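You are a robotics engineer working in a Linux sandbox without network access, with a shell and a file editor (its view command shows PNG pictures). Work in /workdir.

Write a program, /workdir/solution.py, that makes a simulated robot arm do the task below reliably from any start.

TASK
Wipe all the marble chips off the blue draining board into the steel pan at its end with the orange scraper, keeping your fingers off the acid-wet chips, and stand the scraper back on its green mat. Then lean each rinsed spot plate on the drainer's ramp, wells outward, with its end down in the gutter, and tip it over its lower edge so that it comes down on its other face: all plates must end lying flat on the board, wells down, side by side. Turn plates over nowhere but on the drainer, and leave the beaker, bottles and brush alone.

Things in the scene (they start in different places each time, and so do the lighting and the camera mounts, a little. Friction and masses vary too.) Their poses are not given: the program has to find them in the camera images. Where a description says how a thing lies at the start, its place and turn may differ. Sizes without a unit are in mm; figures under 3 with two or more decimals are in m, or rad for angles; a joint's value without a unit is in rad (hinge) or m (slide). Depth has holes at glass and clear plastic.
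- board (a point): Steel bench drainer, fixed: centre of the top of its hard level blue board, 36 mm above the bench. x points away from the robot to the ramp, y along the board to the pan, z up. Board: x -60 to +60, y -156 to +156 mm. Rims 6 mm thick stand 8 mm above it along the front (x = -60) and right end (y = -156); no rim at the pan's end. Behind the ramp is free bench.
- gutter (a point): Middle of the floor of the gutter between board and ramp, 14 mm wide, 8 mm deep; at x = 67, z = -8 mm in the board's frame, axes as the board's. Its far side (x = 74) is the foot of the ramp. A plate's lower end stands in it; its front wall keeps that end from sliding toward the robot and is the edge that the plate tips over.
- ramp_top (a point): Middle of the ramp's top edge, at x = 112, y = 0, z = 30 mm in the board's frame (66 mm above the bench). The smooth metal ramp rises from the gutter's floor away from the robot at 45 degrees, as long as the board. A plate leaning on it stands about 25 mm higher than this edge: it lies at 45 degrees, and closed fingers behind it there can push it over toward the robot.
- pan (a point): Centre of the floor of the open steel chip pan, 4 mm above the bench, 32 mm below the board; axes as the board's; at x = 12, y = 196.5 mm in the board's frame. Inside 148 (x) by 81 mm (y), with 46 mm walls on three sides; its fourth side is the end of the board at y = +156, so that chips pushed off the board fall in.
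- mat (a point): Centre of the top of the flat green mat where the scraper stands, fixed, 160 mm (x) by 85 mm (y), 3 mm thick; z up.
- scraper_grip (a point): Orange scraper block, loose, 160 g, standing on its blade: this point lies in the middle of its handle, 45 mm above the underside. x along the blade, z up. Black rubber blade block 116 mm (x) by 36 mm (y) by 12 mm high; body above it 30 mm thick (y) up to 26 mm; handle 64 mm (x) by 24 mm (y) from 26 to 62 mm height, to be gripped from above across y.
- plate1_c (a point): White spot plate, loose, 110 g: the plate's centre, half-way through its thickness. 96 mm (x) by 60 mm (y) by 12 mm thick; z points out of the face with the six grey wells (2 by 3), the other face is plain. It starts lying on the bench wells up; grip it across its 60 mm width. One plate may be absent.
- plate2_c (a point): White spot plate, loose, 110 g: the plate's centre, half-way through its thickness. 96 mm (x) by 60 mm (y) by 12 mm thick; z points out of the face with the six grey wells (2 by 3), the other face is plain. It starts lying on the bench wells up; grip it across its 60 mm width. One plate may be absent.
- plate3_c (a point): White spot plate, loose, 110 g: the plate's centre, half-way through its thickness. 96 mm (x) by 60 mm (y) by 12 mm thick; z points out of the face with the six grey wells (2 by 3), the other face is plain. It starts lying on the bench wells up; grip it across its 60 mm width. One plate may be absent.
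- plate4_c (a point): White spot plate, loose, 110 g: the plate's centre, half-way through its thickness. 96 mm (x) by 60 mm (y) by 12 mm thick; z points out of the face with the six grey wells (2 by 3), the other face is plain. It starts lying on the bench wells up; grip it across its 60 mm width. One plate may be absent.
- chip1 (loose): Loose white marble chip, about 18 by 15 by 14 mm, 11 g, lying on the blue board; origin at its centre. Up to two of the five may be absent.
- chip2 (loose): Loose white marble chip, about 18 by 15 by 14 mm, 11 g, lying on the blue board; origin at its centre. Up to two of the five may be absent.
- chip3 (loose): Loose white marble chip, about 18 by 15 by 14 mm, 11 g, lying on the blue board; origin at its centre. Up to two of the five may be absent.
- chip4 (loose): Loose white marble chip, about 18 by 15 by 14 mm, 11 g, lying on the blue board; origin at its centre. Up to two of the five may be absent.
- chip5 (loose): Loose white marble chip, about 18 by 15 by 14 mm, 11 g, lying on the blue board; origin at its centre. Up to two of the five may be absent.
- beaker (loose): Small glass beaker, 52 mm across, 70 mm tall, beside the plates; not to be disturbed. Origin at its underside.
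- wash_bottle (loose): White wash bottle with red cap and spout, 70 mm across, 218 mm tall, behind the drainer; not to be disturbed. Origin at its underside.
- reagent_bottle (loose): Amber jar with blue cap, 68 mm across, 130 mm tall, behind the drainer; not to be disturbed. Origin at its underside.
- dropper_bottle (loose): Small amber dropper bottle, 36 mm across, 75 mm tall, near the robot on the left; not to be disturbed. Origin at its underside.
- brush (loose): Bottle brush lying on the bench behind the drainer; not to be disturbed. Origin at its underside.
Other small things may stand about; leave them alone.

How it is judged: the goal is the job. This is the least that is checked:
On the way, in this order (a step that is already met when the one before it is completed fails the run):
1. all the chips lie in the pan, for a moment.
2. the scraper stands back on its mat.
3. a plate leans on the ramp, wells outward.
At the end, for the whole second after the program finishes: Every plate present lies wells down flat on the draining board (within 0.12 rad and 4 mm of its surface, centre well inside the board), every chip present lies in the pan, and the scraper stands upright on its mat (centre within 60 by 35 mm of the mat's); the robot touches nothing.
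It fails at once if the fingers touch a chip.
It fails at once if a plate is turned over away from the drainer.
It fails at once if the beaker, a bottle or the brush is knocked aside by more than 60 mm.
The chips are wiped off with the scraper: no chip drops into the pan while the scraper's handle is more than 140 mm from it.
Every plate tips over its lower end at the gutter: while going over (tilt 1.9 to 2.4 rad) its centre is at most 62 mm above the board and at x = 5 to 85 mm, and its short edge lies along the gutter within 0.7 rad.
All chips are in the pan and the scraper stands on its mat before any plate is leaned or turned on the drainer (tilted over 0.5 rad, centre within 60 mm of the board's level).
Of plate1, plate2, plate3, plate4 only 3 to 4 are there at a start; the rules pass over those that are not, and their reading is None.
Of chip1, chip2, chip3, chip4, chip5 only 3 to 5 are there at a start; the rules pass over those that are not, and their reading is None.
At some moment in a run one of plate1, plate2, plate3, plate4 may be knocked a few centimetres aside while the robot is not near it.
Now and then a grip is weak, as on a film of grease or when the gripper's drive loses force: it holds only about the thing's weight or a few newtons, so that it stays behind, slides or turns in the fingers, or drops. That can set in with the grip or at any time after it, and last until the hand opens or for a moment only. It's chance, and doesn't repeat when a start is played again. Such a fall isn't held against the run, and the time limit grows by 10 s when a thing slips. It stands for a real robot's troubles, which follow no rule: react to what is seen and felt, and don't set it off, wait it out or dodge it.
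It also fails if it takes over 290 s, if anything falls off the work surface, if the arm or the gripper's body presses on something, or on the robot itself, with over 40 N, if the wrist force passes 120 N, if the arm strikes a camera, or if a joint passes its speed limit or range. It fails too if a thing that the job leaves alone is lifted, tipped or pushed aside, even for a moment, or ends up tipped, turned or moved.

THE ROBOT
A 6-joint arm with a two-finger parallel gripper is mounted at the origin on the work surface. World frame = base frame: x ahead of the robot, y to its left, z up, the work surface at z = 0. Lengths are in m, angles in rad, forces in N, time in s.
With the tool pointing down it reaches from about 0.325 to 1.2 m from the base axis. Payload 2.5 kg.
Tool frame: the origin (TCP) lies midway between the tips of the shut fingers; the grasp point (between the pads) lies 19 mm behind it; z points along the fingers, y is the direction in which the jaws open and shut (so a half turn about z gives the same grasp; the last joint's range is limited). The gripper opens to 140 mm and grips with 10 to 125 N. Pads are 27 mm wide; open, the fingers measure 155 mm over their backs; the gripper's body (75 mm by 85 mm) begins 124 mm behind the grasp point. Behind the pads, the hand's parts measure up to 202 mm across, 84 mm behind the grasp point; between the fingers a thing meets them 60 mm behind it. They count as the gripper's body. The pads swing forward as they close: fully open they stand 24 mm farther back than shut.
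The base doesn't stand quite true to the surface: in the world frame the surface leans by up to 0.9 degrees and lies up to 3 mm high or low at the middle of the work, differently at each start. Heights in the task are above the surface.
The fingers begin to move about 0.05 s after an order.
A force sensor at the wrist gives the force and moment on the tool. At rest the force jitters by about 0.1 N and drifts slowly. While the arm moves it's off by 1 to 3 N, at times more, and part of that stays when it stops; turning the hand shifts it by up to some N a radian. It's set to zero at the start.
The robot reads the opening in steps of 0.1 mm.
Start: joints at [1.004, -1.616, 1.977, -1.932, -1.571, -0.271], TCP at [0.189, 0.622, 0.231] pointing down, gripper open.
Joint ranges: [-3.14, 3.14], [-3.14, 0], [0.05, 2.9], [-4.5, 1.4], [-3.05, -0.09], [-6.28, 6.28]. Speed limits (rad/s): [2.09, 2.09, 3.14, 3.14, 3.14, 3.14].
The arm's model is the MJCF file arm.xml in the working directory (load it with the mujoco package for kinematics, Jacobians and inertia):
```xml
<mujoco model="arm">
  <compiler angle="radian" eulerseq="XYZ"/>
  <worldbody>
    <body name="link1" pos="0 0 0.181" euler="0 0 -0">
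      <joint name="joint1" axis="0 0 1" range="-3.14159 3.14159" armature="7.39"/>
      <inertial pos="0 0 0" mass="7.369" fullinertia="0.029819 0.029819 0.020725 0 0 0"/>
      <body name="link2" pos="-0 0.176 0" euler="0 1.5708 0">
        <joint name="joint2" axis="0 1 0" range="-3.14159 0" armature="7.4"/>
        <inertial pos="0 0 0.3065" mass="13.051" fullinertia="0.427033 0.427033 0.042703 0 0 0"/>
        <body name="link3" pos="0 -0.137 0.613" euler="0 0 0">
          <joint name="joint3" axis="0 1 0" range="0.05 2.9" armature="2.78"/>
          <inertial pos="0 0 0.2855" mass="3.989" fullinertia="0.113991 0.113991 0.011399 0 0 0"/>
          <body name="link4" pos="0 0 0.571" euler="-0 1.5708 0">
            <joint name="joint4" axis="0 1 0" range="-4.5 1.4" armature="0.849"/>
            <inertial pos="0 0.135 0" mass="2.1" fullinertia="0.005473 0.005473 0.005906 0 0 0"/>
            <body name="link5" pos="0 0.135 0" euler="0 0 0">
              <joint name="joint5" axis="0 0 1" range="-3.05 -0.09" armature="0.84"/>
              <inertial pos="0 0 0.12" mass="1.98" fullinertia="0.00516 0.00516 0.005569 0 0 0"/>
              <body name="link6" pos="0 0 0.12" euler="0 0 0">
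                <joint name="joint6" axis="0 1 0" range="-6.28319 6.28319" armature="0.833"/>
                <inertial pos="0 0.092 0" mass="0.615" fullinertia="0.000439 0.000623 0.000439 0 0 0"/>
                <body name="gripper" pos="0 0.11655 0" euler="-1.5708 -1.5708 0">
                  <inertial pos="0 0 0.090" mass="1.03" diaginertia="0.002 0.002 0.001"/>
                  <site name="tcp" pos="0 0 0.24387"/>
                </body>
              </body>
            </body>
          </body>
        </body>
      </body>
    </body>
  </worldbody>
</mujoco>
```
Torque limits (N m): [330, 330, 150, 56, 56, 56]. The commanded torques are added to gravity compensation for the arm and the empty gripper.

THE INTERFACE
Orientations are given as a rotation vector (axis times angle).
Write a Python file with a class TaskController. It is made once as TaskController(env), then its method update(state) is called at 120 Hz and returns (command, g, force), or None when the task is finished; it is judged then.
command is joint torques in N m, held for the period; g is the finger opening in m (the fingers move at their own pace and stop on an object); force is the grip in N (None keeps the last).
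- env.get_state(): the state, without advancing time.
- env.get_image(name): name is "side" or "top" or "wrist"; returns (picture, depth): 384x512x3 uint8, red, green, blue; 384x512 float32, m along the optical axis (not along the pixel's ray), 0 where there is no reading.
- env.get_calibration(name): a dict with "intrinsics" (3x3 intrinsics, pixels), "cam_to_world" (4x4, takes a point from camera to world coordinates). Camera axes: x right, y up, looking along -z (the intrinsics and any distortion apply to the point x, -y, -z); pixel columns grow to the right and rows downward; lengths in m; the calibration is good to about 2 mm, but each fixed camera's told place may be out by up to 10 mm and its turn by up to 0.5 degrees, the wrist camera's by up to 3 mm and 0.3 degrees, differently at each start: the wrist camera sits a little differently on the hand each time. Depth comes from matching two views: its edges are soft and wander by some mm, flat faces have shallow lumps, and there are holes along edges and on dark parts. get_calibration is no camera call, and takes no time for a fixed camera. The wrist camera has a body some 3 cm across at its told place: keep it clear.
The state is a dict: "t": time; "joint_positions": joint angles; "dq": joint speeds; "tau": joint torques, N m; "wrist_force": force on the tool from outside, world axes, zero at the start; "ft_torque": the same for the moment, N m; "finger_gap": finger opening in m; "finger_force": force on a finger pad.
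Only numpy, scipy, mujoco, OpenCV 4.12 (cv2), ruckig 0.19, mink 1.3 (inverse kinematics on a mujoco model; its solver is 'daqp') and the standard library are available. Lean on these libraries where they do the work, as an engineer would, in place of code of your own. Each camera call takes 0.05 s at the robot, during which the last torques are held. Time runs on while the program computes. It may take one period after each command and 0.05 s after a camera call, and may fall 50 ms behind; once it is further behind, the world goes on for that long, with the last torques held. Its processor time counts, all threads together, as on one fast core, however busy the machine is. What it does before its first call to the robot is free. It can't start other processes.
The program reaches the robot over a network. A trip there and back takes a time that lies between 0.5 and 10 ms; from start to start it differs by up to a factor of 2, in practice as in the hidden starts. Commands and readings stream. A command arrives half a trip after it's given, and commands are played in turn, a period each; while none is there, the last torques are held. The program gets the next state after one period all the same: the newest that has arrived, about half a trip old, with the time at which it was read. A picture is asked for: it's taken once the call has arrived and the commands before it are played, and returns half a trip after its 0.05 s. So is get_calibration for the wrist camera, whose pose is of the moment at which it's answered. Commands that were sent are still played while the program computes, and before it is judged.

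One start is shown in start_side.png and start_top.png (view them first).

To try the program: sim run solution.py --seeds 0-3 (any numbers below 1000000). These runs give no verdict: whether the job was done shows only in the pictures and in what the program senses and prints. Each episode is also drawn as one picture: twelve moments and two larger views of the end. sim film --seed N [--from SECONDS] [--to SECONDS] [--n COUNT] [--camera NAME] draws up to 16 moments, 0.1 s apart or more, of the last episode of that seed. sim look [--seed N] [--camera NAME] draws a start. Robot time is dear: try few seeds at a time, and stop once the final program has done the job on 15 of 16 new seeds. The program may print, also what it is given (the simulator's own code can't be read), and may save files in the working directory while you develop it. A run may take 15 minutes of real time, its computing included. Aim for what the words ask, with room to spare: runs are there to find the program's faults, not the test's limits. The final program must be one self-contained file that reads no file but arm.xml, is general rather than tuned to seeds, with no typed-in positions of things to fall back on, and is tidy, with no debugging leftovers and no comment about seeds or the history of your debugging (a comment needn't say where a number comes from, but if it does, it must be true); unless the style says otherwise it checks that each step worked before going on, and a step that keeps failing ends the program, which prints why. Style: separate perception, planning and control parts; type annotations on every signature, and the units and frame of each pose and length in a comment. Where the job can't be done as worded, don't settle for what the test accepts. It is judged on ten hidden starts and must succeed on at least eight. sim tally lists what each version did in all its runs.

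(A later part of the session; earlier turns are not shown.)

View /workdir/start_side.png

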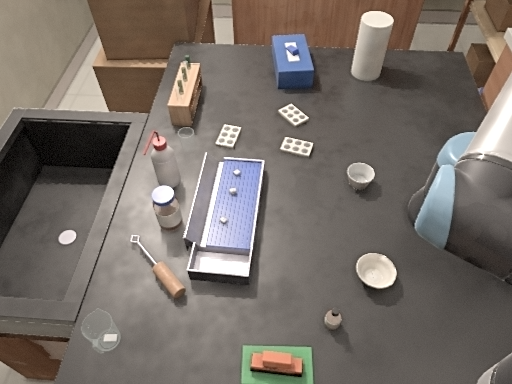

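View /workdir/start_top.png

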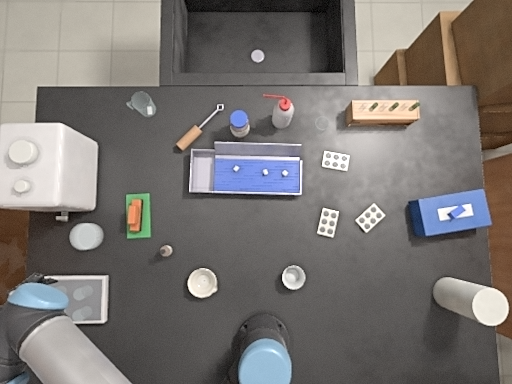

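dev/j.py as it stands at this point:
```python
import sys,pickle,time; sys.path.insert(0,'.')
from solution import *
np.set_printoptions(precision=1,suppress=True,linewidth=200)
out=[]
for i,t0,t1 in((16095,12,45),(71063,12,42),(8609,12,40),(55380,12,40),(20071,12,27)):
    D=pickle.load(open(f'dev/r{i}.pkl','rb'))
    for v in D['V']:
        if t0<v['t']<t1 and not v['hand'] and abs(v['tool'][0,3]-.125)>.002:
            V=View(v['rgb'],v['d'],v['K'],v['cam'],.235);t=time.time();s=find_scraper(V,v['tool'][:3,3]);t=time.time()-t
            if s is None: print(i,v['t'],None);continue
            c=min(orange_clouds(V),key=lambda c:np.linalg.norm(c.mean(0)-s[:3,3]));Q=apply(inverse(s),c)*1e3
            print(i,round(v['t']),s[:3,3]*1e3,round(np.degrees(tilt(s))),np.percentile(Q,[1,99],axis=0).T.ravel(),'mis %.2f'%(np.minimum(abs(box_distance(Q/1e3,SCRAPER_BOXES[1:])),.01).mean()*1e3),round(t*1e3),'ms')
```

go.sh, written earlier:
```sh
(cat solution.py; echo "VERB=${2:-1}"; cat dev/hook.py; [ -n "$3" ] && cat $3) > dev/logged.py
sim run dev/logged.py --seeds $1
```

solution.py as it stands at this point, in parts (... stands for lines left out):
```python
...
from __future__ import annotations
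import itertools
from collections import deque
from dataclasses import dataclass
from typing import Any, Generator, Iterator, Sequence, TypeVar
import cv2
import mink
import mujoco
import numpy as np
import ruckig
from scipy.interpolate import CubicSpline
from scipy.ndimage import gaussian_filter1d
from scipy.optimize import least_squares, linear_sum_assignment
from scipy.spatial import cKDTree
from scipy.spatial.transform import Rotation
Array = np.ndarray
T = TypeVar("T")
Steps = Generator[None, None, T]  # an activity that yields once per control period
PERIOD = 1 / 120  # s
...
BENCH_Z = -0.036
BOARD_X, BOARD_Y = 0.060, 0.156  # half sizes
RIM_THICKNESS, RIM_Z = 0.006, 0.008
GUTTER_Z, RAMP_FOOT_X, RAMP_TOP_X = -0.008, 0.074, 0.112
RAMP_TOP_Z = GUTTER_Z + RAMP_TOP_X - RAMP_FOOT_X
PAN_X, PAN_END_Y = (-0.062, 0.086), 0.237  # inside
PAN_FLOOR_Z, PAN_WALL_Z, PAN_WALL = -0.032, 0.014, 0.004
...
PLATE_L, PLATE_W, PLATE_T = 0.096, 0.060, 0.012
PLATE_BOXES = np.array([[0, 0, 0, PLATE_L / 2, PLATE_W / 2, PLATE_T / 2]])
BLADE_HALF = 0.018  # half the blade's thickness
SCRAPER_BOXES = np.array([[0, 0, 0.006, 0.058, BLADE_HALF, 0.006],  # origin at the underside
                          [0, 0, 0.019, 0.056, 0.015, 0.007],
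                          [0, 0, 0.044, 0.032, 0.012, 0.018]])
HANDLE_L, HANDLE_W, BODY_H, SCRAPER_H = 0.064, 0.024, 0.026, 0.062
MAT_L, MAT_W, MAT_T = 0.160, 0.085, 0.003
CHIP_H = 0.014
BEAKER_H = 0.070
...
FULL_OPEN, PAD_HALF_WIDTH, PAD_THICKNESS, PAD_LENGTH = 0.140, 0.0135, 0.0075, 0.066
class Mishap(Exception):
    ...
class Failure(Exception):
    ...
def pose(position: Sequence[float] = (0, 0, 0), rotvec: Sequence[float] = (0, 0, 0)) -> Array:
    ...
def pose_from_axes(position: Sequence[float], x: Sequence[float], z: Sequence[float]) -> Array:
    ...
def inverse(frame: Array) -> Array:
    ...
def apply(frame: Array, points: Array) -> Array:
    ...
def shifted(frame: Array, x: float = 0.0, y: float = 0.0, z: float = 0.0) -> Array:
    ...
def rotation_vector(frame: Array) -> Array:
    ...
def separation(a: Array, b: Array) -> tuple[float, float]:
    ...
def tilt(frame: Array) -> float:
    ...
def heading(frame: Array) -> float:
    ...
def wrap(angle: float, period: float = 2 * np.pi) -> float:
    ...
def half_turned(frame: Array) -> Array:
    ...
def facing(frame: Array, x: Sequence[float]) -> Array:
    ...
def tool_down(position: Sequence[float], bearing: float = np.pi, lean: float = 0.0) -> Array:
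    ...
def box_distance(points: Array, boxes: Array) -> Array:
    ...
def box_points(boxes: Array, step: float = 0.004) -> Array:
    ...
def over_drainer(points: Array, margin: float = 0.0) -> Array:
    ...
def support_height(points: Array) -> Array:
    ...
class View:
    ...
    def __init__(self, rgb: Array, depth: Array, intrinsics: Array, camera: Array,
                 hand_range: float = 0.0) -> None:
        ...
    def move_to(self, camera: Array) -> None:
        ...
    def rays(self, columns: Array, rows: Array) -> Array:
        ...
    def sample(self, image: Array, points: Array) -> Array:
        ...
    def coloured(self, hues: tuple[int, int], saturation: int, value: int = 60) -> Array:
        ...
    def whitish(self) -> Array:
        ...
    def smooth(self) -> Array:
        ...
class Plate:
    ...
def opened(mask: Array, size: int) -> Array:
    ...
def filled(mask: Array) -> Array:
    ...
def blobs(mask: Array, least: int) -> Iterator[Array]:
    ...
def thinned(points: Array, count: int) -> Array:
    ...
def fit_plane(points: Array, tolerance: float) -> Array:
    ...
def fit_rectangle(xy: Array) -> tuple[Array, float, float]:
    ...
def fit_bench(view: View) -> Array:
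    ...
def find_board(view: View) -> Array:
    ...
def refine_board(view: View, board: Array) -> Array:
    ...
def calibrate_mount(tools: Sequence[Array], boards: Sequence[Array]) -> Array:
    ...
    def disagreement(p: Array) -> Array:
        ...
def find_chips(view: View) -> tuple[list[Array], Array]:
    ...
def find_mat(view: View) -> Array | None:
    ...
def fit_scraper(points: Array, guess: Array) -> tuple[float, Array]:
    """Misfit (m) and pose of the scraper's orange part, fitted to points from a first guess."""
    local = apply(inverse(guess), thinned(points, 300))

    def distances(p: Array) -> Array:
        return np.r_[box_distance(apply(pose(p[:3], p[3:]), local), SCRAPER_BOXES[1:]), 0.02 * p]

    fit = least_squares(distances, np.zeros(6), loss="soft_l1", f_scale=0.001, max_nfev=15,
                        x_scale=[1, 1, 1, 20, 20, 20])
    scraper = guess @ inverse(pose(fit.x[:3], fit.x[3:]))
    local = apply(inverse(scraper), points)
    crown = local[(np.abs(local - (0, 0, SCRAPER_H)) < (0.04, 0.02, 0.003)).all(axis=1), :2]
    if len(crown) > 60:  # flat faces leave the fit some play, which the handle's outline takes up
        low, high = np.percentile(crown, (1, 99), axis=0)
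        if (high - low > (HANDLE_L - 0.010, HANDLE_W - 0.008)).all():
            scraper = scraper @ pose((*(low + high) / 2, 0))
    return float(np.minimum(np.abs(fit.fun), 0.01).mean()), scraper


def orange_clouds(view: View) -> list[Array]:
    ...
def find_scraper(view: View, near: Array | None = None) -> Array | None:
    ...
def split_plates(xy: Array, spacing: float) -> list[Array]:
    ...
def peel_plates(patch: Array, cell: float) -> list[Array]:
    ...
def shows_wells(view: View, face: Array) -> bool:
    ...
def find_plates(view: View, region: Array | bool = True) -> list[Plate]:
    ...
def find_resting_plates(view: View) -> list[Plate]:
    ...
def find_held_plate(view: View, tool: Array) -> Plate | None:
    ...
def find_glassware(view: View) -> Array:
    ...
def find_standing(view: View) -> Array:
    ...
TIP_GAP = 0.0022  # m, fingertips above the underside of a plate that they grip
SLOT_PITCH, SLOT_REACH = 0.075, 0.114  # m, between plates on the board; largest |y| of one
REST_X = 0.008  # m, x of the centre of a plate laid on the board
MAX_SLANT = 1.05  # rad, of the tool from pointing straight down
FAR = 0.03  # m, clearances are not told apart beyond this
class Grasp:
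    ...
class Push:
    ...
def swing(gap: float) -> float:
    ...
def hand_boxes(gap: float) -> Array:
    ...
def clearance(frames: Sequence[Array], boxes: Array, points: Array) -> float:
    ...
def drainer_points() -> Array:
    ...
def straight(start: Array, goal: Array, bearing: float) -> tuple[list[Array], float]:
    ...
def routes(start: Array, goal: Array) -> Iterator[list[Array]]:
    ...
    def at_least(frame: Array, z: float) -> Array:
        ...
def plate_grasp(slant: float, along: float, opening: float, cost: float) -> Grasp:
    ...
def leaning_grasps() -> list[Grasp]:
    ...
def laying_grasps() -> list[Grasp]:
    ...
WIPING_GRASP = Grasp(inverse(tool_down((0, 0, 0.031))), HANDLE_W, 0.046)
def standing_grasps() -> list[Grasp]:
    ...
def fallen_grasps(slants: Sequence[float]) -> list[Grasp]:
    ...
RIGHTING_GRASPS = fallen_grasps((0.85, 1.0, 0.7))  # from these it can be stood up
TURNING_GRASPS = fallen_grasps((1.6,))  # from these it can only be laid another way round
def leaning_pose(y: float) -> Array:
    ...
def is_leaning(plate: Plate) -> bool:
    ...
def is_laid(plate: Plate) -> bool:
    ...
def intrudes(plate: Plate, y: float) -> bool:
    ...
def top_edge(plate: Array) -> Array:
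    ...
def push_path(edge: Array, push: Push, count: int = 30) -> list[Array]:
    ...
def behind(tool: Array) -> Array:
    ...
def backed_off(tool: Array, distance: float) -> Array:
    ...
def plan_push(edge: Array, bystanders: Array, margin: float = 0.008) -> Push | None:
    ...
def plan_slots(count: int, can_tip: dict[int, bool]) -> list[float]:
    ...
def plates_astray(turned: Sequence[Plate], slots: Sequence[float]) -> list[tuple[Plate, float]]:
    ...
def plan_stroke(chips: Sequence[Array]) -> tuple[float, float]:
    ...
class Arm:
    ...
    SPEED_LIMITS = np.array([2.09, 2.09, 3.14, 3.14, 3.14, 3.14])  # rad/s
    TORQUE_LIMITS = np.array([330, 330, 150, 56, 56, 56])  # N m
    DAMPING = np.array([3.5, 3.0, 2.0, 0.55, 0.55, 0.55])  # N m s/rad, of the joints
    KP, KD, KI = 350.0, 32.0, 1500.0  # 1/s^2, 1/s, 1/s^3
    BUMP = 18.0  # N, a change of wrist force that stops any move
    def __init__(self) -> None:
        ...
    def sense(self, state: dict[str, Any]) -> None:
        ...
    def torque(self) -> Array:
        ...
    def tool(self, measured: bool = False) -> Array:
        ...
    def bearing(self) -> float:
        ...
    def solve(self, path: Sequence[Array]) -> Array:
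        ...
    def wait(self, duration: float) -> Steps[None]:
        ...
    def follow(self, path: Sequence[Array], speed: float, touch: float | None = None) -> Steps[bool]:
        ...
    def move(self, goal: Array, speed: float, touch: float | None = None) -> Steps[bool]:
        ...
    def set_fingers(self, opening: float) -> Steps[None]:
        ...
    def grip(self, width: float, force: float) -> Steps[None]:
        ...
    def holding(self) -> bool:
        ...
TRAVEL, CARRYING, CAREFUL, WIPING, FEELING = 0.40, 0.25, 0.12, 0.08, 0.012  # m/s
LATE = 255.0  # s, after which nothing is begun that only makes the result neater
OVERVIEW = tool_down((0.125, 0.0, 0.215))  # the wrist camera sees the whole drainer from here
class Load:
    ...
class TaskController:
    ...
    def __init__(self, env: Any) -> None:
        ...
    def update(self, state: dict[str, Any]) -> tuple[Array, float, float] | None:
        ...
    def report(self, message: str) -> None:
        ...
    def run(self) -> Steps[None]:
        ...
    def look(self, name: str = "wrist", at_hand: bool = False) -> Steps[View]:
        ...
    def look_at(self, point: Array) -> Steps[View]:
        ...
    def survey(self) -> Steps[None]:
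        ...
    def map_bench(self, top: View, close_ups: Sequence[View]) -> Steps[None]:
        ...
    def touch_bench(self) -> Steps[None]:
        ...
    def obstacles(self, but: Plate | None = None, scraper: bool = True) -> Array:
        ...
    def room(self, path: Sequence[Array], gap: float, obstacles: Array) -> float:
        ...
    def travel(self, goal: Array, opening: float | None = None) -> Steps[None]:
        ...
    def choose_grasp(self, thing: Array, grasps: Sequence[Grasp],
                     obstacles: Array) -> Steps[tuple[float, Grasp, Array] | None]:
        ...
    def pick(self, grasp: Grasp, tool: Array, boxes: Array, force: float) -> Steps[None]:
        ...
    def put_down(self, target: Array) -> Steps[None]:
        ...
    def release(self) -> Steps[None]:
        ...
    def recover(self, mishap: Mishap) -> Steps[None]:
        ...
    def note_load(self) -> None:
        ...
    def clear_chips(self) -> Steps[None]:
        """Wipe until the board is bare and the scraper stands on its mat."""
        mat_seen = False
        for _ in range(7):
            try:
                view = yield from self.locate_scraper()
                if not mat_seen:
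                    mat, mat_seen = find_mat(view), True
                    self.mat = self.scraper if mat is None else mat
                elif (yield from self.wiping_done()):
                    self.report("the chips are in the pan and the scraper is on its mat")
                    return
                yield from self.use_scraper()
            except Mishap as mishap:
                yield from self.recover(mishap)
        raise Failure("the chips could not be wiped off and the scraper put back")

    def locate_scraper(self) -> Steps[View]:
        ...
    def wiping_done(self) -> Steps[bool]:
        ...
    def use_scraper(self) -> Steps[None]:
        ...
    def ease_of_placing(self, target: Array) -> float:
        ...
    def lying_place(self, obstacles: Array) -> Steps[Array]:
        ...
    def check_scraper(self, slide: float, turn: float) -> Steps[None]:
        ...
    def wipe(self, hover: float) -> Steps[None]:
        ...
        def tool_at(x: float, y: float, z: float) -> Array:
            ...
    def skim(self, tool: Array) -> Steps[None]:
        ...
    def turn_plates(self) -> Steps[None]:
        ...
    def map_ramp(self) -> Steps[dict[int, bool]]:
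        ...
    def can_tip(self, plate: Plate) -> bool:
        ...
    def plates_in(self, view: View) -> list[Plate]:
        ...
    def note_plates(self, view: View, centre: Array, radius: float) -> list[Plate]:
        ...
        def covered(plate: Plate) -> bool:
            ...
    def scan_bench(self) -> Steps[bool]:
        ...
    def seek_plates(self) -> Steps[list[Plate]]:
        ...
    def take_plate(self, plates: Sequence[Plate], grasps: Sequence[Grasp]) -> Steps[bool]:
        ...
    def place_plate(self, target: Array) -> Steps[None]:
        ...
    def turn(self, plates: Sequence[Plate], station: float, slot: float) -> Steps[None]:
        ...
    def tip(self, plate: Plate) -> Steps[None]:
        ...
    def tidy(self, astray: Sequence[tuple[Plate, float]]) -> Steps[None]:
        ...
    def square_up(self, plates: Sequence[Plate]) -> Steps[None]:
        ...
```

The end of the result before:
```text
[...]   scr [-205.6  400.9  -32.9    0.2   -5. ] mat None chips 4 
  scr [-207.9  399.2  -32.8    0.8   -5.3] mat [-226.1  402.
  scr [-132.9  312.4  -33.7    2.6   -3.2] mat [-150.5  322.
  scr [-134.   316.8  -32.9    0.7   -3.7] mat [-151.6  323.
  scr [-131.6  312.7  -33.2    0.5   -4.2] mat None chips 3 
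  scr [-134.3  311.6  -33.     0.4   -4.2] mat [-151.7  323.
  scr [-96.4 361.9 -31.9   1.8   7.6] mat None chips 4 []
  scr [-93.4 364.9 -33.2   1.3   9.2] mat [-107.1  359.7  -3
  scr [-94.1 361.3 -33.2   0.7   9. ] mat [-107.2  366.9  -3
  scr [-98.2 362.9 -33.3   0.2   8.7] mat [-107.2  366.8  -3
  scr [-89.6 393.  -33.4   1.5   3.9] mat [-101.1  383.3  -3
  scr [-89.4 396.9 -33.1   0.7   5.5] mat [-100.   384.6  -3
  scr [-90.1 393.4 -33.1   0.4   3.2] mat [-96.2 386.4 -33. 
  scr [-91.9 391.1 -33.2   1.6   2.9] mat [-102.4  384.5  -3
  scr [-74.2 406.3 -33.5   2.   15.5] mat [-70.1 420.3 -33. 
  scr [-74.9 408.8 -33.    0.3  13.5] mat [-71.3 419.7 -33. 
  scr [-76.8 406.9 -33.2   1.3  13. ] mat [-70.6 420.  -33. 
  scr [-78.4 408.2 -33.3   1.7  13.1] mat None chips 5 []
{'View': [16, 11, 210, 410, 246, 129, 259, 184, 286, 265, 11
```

```bash
cd /workdir; python - <<'E'
exec(open('dev/ed.py').read())
between("    if len(crown) > 60:","    return float(np.minimum",'''    # Flat faces leave the fit some play, which the outline of the handle or the body takes up.
    ends = np.percentile(local[:, 0], (1, 99))
    low, high = np.percentile(crown, (1, 99), axis=0) if len(crown) > 60 else np.zeros((2, 2))
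    if (high - low > (HANDLE_L - 0.010, HANDLE_W - 0.008)).all():
        scraper = scraper @ pose((*(low + high) / 2, 0))
    elif abs(np.ptp(ends) - 2 * SCRAPER_BOXES[1, 3]) < 0.012:
        scraper = scraper @ pose((ends.mean(), 0, 0))
''')
rep("        for _ in range(7):\n","        for _ in range(9):\n")
save()
E
python dev/j.py | head -8; time bash dev/go.sh 13,31,40,41 0 dev/fault.py | cut -c1-250
```

```text
16095 14 [-111.5  376.9  -32.8] 0 [-53.7  53.5 -13.1  12.9  24.4  63.5] mis 0.60 101 ms
16095 21 [-116.3  138.4  -14.6] 99 [-52.3  52.3  10.1  17.6  10.7  61.9] mis 0.89 266 ms
16095 28 [-116.1  137.4  -14.9] 98 [-52.2  52.2  10.1  17.8  10.4  61.9] mis 0.89 193 ms
16095 34 [-116.3  137.6  -15.1] 98 [-51.9  51.9  10.3  17.8  10.4  61.8] mis 0.86 157 ms
16095 41 [-116.5  138.3  -15. ] 98 [-51.8  51.8  10.3  18.   10.4  62.2] mis 0.89 201 ms
71063 14 [-135.5  313.   -33.1] 1 [-53.8  52.8 -13.   13.2  24.7  63.5] mis 0.59 161 ms
71063 21 [-79.4 154.9   3. ] 40 [-49.9  54.1 -13.1  14.5  12.1  63. ] mis 1.13 164 ms
71063 22 [-79.8 154.7   2.9] 40 [-54.4  51.  -12.4  14.6  11.2  63.3] mis 1.22 108 ms
seed 13: ran (179.21 s, 1.29 s of it while the program computed)
  peaks (forces smoothed over 0.04 s; joint_speed as a share of its limit): {'wrist_N': 14.42, 'joint_speed': 0.6}
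  printed:
    id 16095
    touch dz -0.7 board [562.4, 91.2, 36.0, 0.6, -3.2]
      12.1 s  found 3 chips and 4 plates
      18.3 s  INJECT drop at [-111.8, 243.9, 35.0, 0.4, -5.3]
      19.0 s  the grip was lost; looking again
      45.2 s  the chips are in the pan and the scraper is on its mat
    XXXXXXXXXXXXXXXXXXXXXXXXXXXXXXXXXXXXXXX...................................... [-0.039, -0.114, 0.111, 0.036]
      55.0 s  INJECT drop at [89.4, -265.7, 132.4, 12.0, 79.5]
      55.0 s  INJECT drop at [89.5, -263.6, 132.5, 12.2, 79.1]
      55.7 s  the grip was lost; looking again
      66.9 s  INJECT drop at [-4.2, -167.2, 52.0, 16.7, 71.1]
      67.6 s  the grip was lost; looking again
      84.9 s  tipped a plate over at y = 110 mm
      94.5 s  laid a plate at y = -39 mm
     113.4 s  tipped a plate over at y = 110 mm
     123.2 s  laid a plate at y = -114 mm
     142.9 s  tipped a plate over at y = 110 mm
     163.3 s  tipped a plate over at y = 35 mm
     177.8 s  4 plates lie wells down on the board
     177.8 s  done
    last [([8.6, -114.4, 6.0, 0.3, 178.2], False), ([9.2, 109.8, 6.0, 0.2, 179.9], False), ([8.8, 36.0, 6.0, 0.2, 179.0], False), ([8.7, -40.3, 6.0, 0.1, 178.9], False)]
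seed 31: ran (149.66 s, 1.58 s of it while the program computed)
  peaks (forces smoothed over 0.04 s; joint_speed as a share of its limit): {'wrist_N': 15.1, 'joint_speed': 0.6}
  printed:
    id 71063
    touch dz -0.4 board [596.4, 9.5, 38.0, 0.9, -0.7]
      12.4 s  found 3 chips and 3 plates
      17.4 s  the grip was lost; looking again
      44.7 s  the chips are in the pan and the scraper is on its mat
    XXXXXXXXXXXXXXXXXXXXXXXX.X..X..X.X..XXXXXXXXXXXXXXXXXXXXXXXXXX............... [0.033, 0.108, -0.042]
      63.7 s  tipped a plate over at y = 108 mm
      70.3 s  INJECT drop at [8.0, 33.0, 41.0, 0.0, -0.0]
      70.3 s  INJECT drop at [8.0, 33.0, 41.0, 0.0, -0.0]
      71.0 s  the grip was lost; looking again
      83.3 s  INJECT drop at [84.0, -96.9, 133.5, 21.2, -68.0]
      84.0 s  the grip was lost; looking again
     101.6 s  tipped a plate over at y = 107 mm
     108.7 s  the grip was lost; looking again
     129.6 s  tipped a plate over at y = -42 mm
     148.2 s  3 plates lie wells down on the board
     148.2 s  done
    last [([8.0, 106.3, 6.0, 0.2, -179.8], False), ([8.3, -44.3, 6.0, 0.1, 179.6], False), ([10.6, 35.6, 6.0, 0.2, -179.0], False)]
seed 40: ran (187.14 s, 1.13 s of it while the program computed)
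  peaks (forces smoothed over 0.04 s; joint_speed as a share of its limit): {'wrist_N': 14.45, 'joint_speed': 0.6}
  printed:
    id 5039
    touch dz 3.6 board [574.0, 84.4, 36.5, 0.7, -5.8]
      12.0 s  found 3 chips and 3 plates
      18.6 s  INJECT drop at [-20.3, 100.4, 35.0, 0.3, -2.3]
      19.3 s  the grip was lost; looking again
      62.2 s  the chips are in the pan and the scraper is on its mat
    XXXXXXX................XXXXXXXXXXXXXXXXXXXXXXXXXXXXX......................... [0.0, 0.075, -0.075]
      68.9 s  INJECT drop at [-141.2, -337.2, 45.3, 0.5, 24.9]
      69.6 s  the grip was lost; looking again
      81.3 s  INJECT drop at [101.9, 74.5, 62.1, 42.3, -2.2]
      82.0 s  the grip was lost; looking again
      99.0 s  tipped a plate over at y = 74 mm
     108.1 s  laid a plate at y = 0 mm
     115.4 s  the grip was lost; looking again
     125.7 s  the grip was lost; looking again
     130.1 s  a plate is not where it was; looking again
     151.3 s  tipped a plate over at y = 75 mm
     170.5 s  tipped a plate over at y = -76 mm
     185.7 s  3 plates lie wells down on the board
     185.7 s  done
    last [([9.2, -76.3, 6.0, 0.1, -179.8], False), ([7.8, -1.4, 6.0, 0.1, 179.9], False), ([9.1, 74.5, 5.9, 0.2, -179.5], False)]
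seed 41: ran (201.01 s, 1.0 s of it while the program computed)
  peaks (forces smoothed over 0.04 s; joint_speed as a share of its limit): {'wrist_N': 16.88, 'joint_speed': 0.6}
  printed:
    id 98042
    touch dz -1.9 board [491.4, 145.3, 36.1, 0.8, 4.6]
      12.3 s  found 5 chips and 4 plates
      19.4 s  INJECT drop at [0.6, 303.3, 49.0, 0.5, 1.2]
      20.1 s  the grip was lost; looking again
      79.2 s  the chips are in the pan and the scraper is on its mat
    ............................................................................. [0.111, 0.036, -0.039, -0.114]
      88.5 s  INJECT drop at [101.6, 111.0, 63.6, 42.1, 0.0]
      89.2 s  the grip was lost; looking again
      97.8 s  INJECT drop at [101.6, 111.0, 36.2, 42.1, 0.0]
     105.6 s  tipped a plate over at y = 111 mm
     126.1 s  tipped a plate over at y = 35 mm
     148.8 s  tipped a plate over at y = -41 mm
     170.9 s  tipped a plate over at y = -115 mm
     199.6 s  4 plates lie wells down on the board
     199.6 s  done
    last [([8.3, 109.0, 5.9, 0.1, -179.2], False), ([7.6, -114.0, 5.9, 0.1, -178.8], False), ([8.7, -40.0, 5.9, 0.1, 179.7], False), ([8.0, 35.1, 5.9, 0.1, 0.2], False)]
seed 13 drawn, picture: /workdir/pics/film_32_13.png
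seed 31 drawn, picture: /workdir/pics/film_32_31.png
seed 40 drawn, picture: /workdir/pics/film_32_40.png
seed 41 drawn, picture: /workdir/pics/film_32_41.png
4 run

real	5m55.960s
user	0m0.072s
sys	0m0.022s
```

```bash
cd /workdir; cat > dev/k.py <<'E'
import sys,pickle; sys.path.insert(0,'.')
from solution import *
out=[]
for i in sys.argv[1:]:
    D=pickle.load(open(f'dev/r{i}.pkl','rb'));A=Arm();A.frame=D['frame'];L=D['L'];best=[]
    for r in L[L[:,0]>13][::10]:
        A.q=r[1:7];best.append((clearance([A.tool()],hand_boxes(r[16]),D['by']),r[0]))
    best.sort();print(i,'min clearance',[(round(c*1e3,1),round(t)) for c,t in best[:1]],'q3max',L[:,3].max().round(2),'q5',L[:,5].min().round(2),L[:,5].max().round(2),'q6',L[:,6].min().round(2),L[:,6].max().round(2))
    O=[v for v in D['V'] if v['n']=='wrist' and np.linalg.norm(v['tool'][:3,3]-OVERVIEW[:3,3])<.002]
    a,b=(cv2.cvtColor(v['rgb'],cv2.COLOR_RGB2GRAY) for v in(O[0],O[-1]));out.append(np.dstack([a,a,b]))
out+=[out[0]*0]*(-len(out)%3)
cv2.imwrite('m.png',cv2.resize(np.vstack([np.hstack(out[k:k+3]) for k in range(0,len(out),3)]),None,fx=1.3,fy=1.3))
E
python dev/k.py 16095 71063 5039 98042 20071 8609 11367 55287 55380
```

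View /workdir/m.png

```text
16095 min clearance [(10.2, 160)] q3max 2.65 q5 -2.04 -1.3 q6 -0.27 3.96
71063 min clearance [(9.3, 126)] q3max 2.49 q5 -1.92 -1.12 q6 -4.11 3.66
5039 min clearance [(8.1, 167)] q3max 2.65 q5 -2.02 -0.73 q6 -4.67 3.72
98042 min clearance [(20.4, 54)] q3max 2.59 q5 -1.68 -0.59 q6 -4.05 3.62
20071 min clearance [(10.6, 128)] q3max 2.73 q5 -2.0 -1.41 q6 -0.27 3.54
8609 min clearance [(12.5, 168)] q3max 2.58 q5 -1.93 -0.72 q6 -4.02 3.68
11367 min clearance [(8.1, 112)] q3max 2.58 q5 -1.89 -1.13 q6 -4.15 3.45
55287 min clearance [(15.5, 132)] q3max 2.54 q5 -2.02 -1.2 q6 -3.53 3.71
55380 min clearance [(9.8, 148)] q3max 2.78 q5 -1.89 -0.73 q6 -3.9 3.79
```

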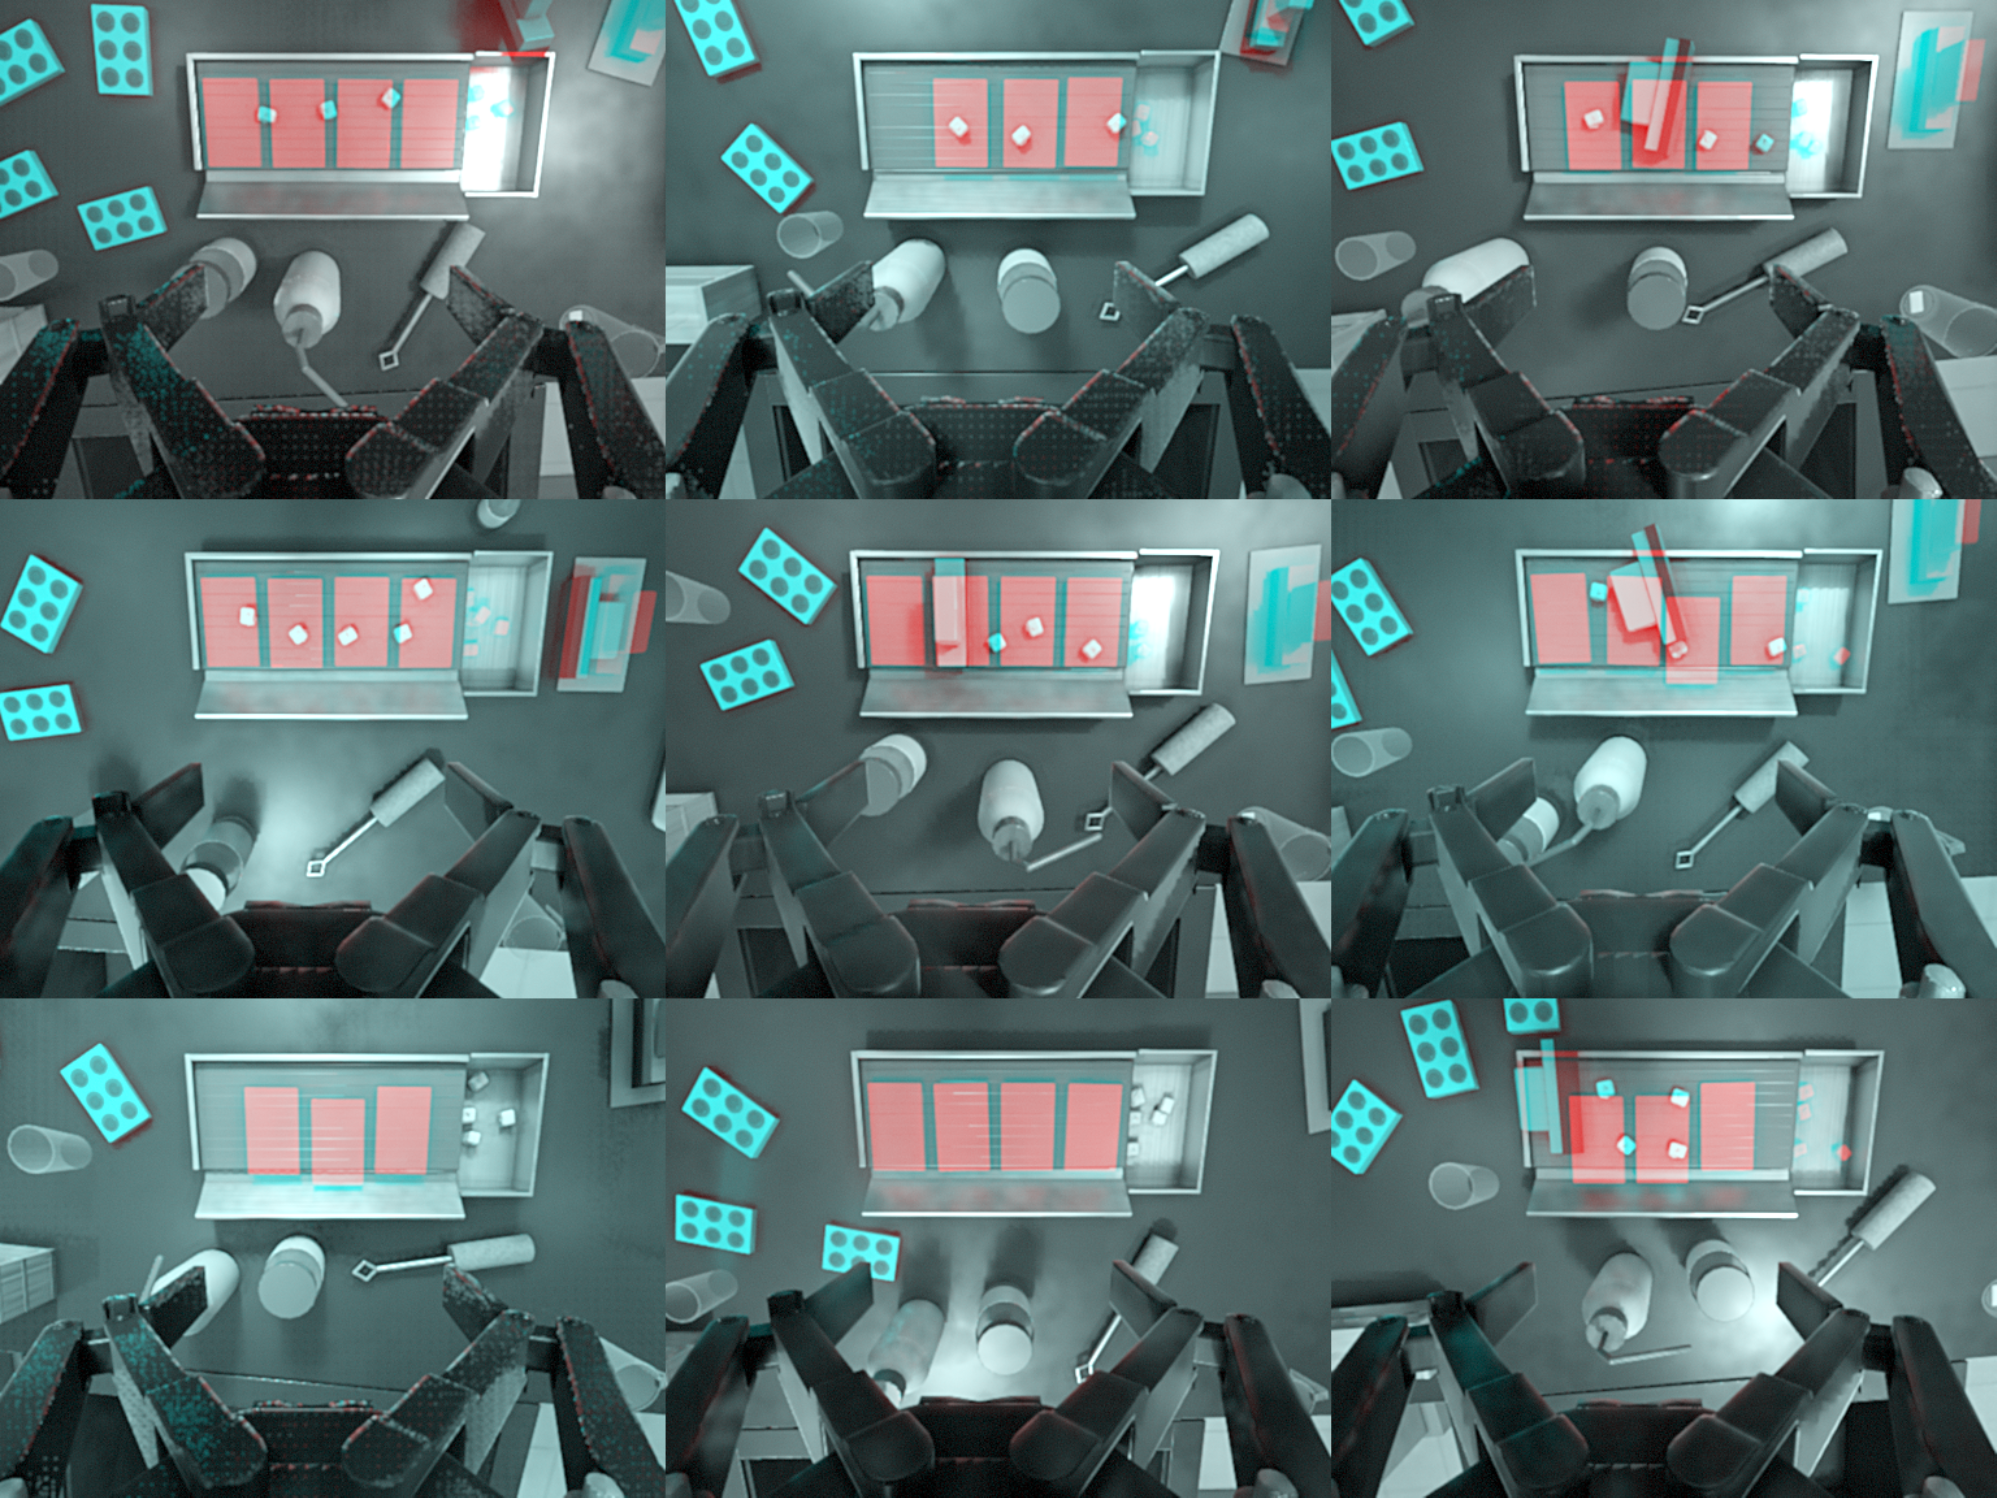

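```bash
cd /workdir; cat > dev/l.py <<'E'
import sys,pickle; sys.path.insert(0,'.')
from solution import *
out=[]
for i in sys.argv[1:]:
    D=pickle.load(open(f'dev/r{i}.pkl','rb'));L=D['L'];k=L[:,3].argmax();A=Arm();A.frame=D['frame'];A.q=L[k,1:7];print(i,L[k,0],L[k,3],(A.tool()[:3,[2,3]].T).round(2).tolist())
    v=D['V'][2];cam=inverse(D['frame'])@v['cam'];V=View(v['rgb'],v['d'],v['K'],cam,.235)
    red=V.coloured((170,180),110)|V.coloured((0,3),110)
    im=v['rgb'][...,::-1].copy();P=D['by'];P=P[P[:,2]>.11];p=apply(inverse(cam),P);K=v['K']
    for u,w in zip(K[0,2]-K[0,0]*p[:,0]/p[:,2],K[1,2]+K[1,1]*p[:,1]/p[:,2]): cv2.circle(im,(int(u),int(w)),0,(0,255,0))
    z=V.points[red&V.valid][:,2]+.036;print('   red',red.sum(),(red&V.valid).sum(),np.percentile(z,[1,10,50,90,99]).round(3) if len(z) else '')
    out.append(cv2.resize(im[:230,100:512],None,fx=1.6,fy=1.6))
cv2.imwrite('m.png',np.vstack([np.hstack(out[k:k+3]) for k in range(0,len(out),3)]))
E
python dev/l.py 16095 71063 5039 98042 20071 8609 11367 43367 55380
```

View /workdir/m.png

```text
16095 64.6583 2.651706655227228 [[0.2, -0.38, -0.9], [-0.07, -0.32, -0.03]]
   red 666 650 [0.169 0.17  0.172 0.209 0.218]
71063 11.5417 2.4880708640548987 [[0.0, 0.0, -1.0], [-0.12, 0.1, -0.04]]
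   red 559 555 [0.168 0.17  0.171 0.204 0.217]
5039 140.2833 2.646454383705958 [[0.29, 0.0, -0.96], [-0.19, 0.08, 0.06]]
   red 890 870 [0.153 0.161 0.166 0.207 0.213]
98042 11.525 2.5912137546912883 [[-0.0, -0.0, -1.0], [-0.11, 0.07, -0.04]]
   red 565 561 [0.153 0.157 0.169 0.172 0.173]
20071 142.0917 2.7289754858732245 [[0.29, 0.0, -0.96], [-0.19, -0.04, 0.06]]
   red 638 637 [0.169 0.17  0.171 0.203 0.218]
8609 156.6 2.5831416645798995 [[-0.1, -0.42, -0.9], [-0.19, -0.55, -0.03]]
   red 708 703 [0.168 0.169 0.171 0.209 0.216]
11367 40.4583 2.5821439363967444 [[0.25, -0.07, -0.97], [-0.19, -0.23, 0.05]]
   red 439 430 [0.158 0.166 0.168 0.205 0.214]
43367 93.2417 2.5803839362829253 [[0.42, -0.02, -0.91], [0.05, -0.24, -0.03]]
   red 1213 1061 [0.004 0.159 0.171 0.196 0.217]
55380 34.4083 2.7790644382498564 [[0.1, 0.75, -0.66], [-0.22, 0.4, 0.01]]
   red 495 486 [0.168 0.169 0.17  0.207 0.216]
```

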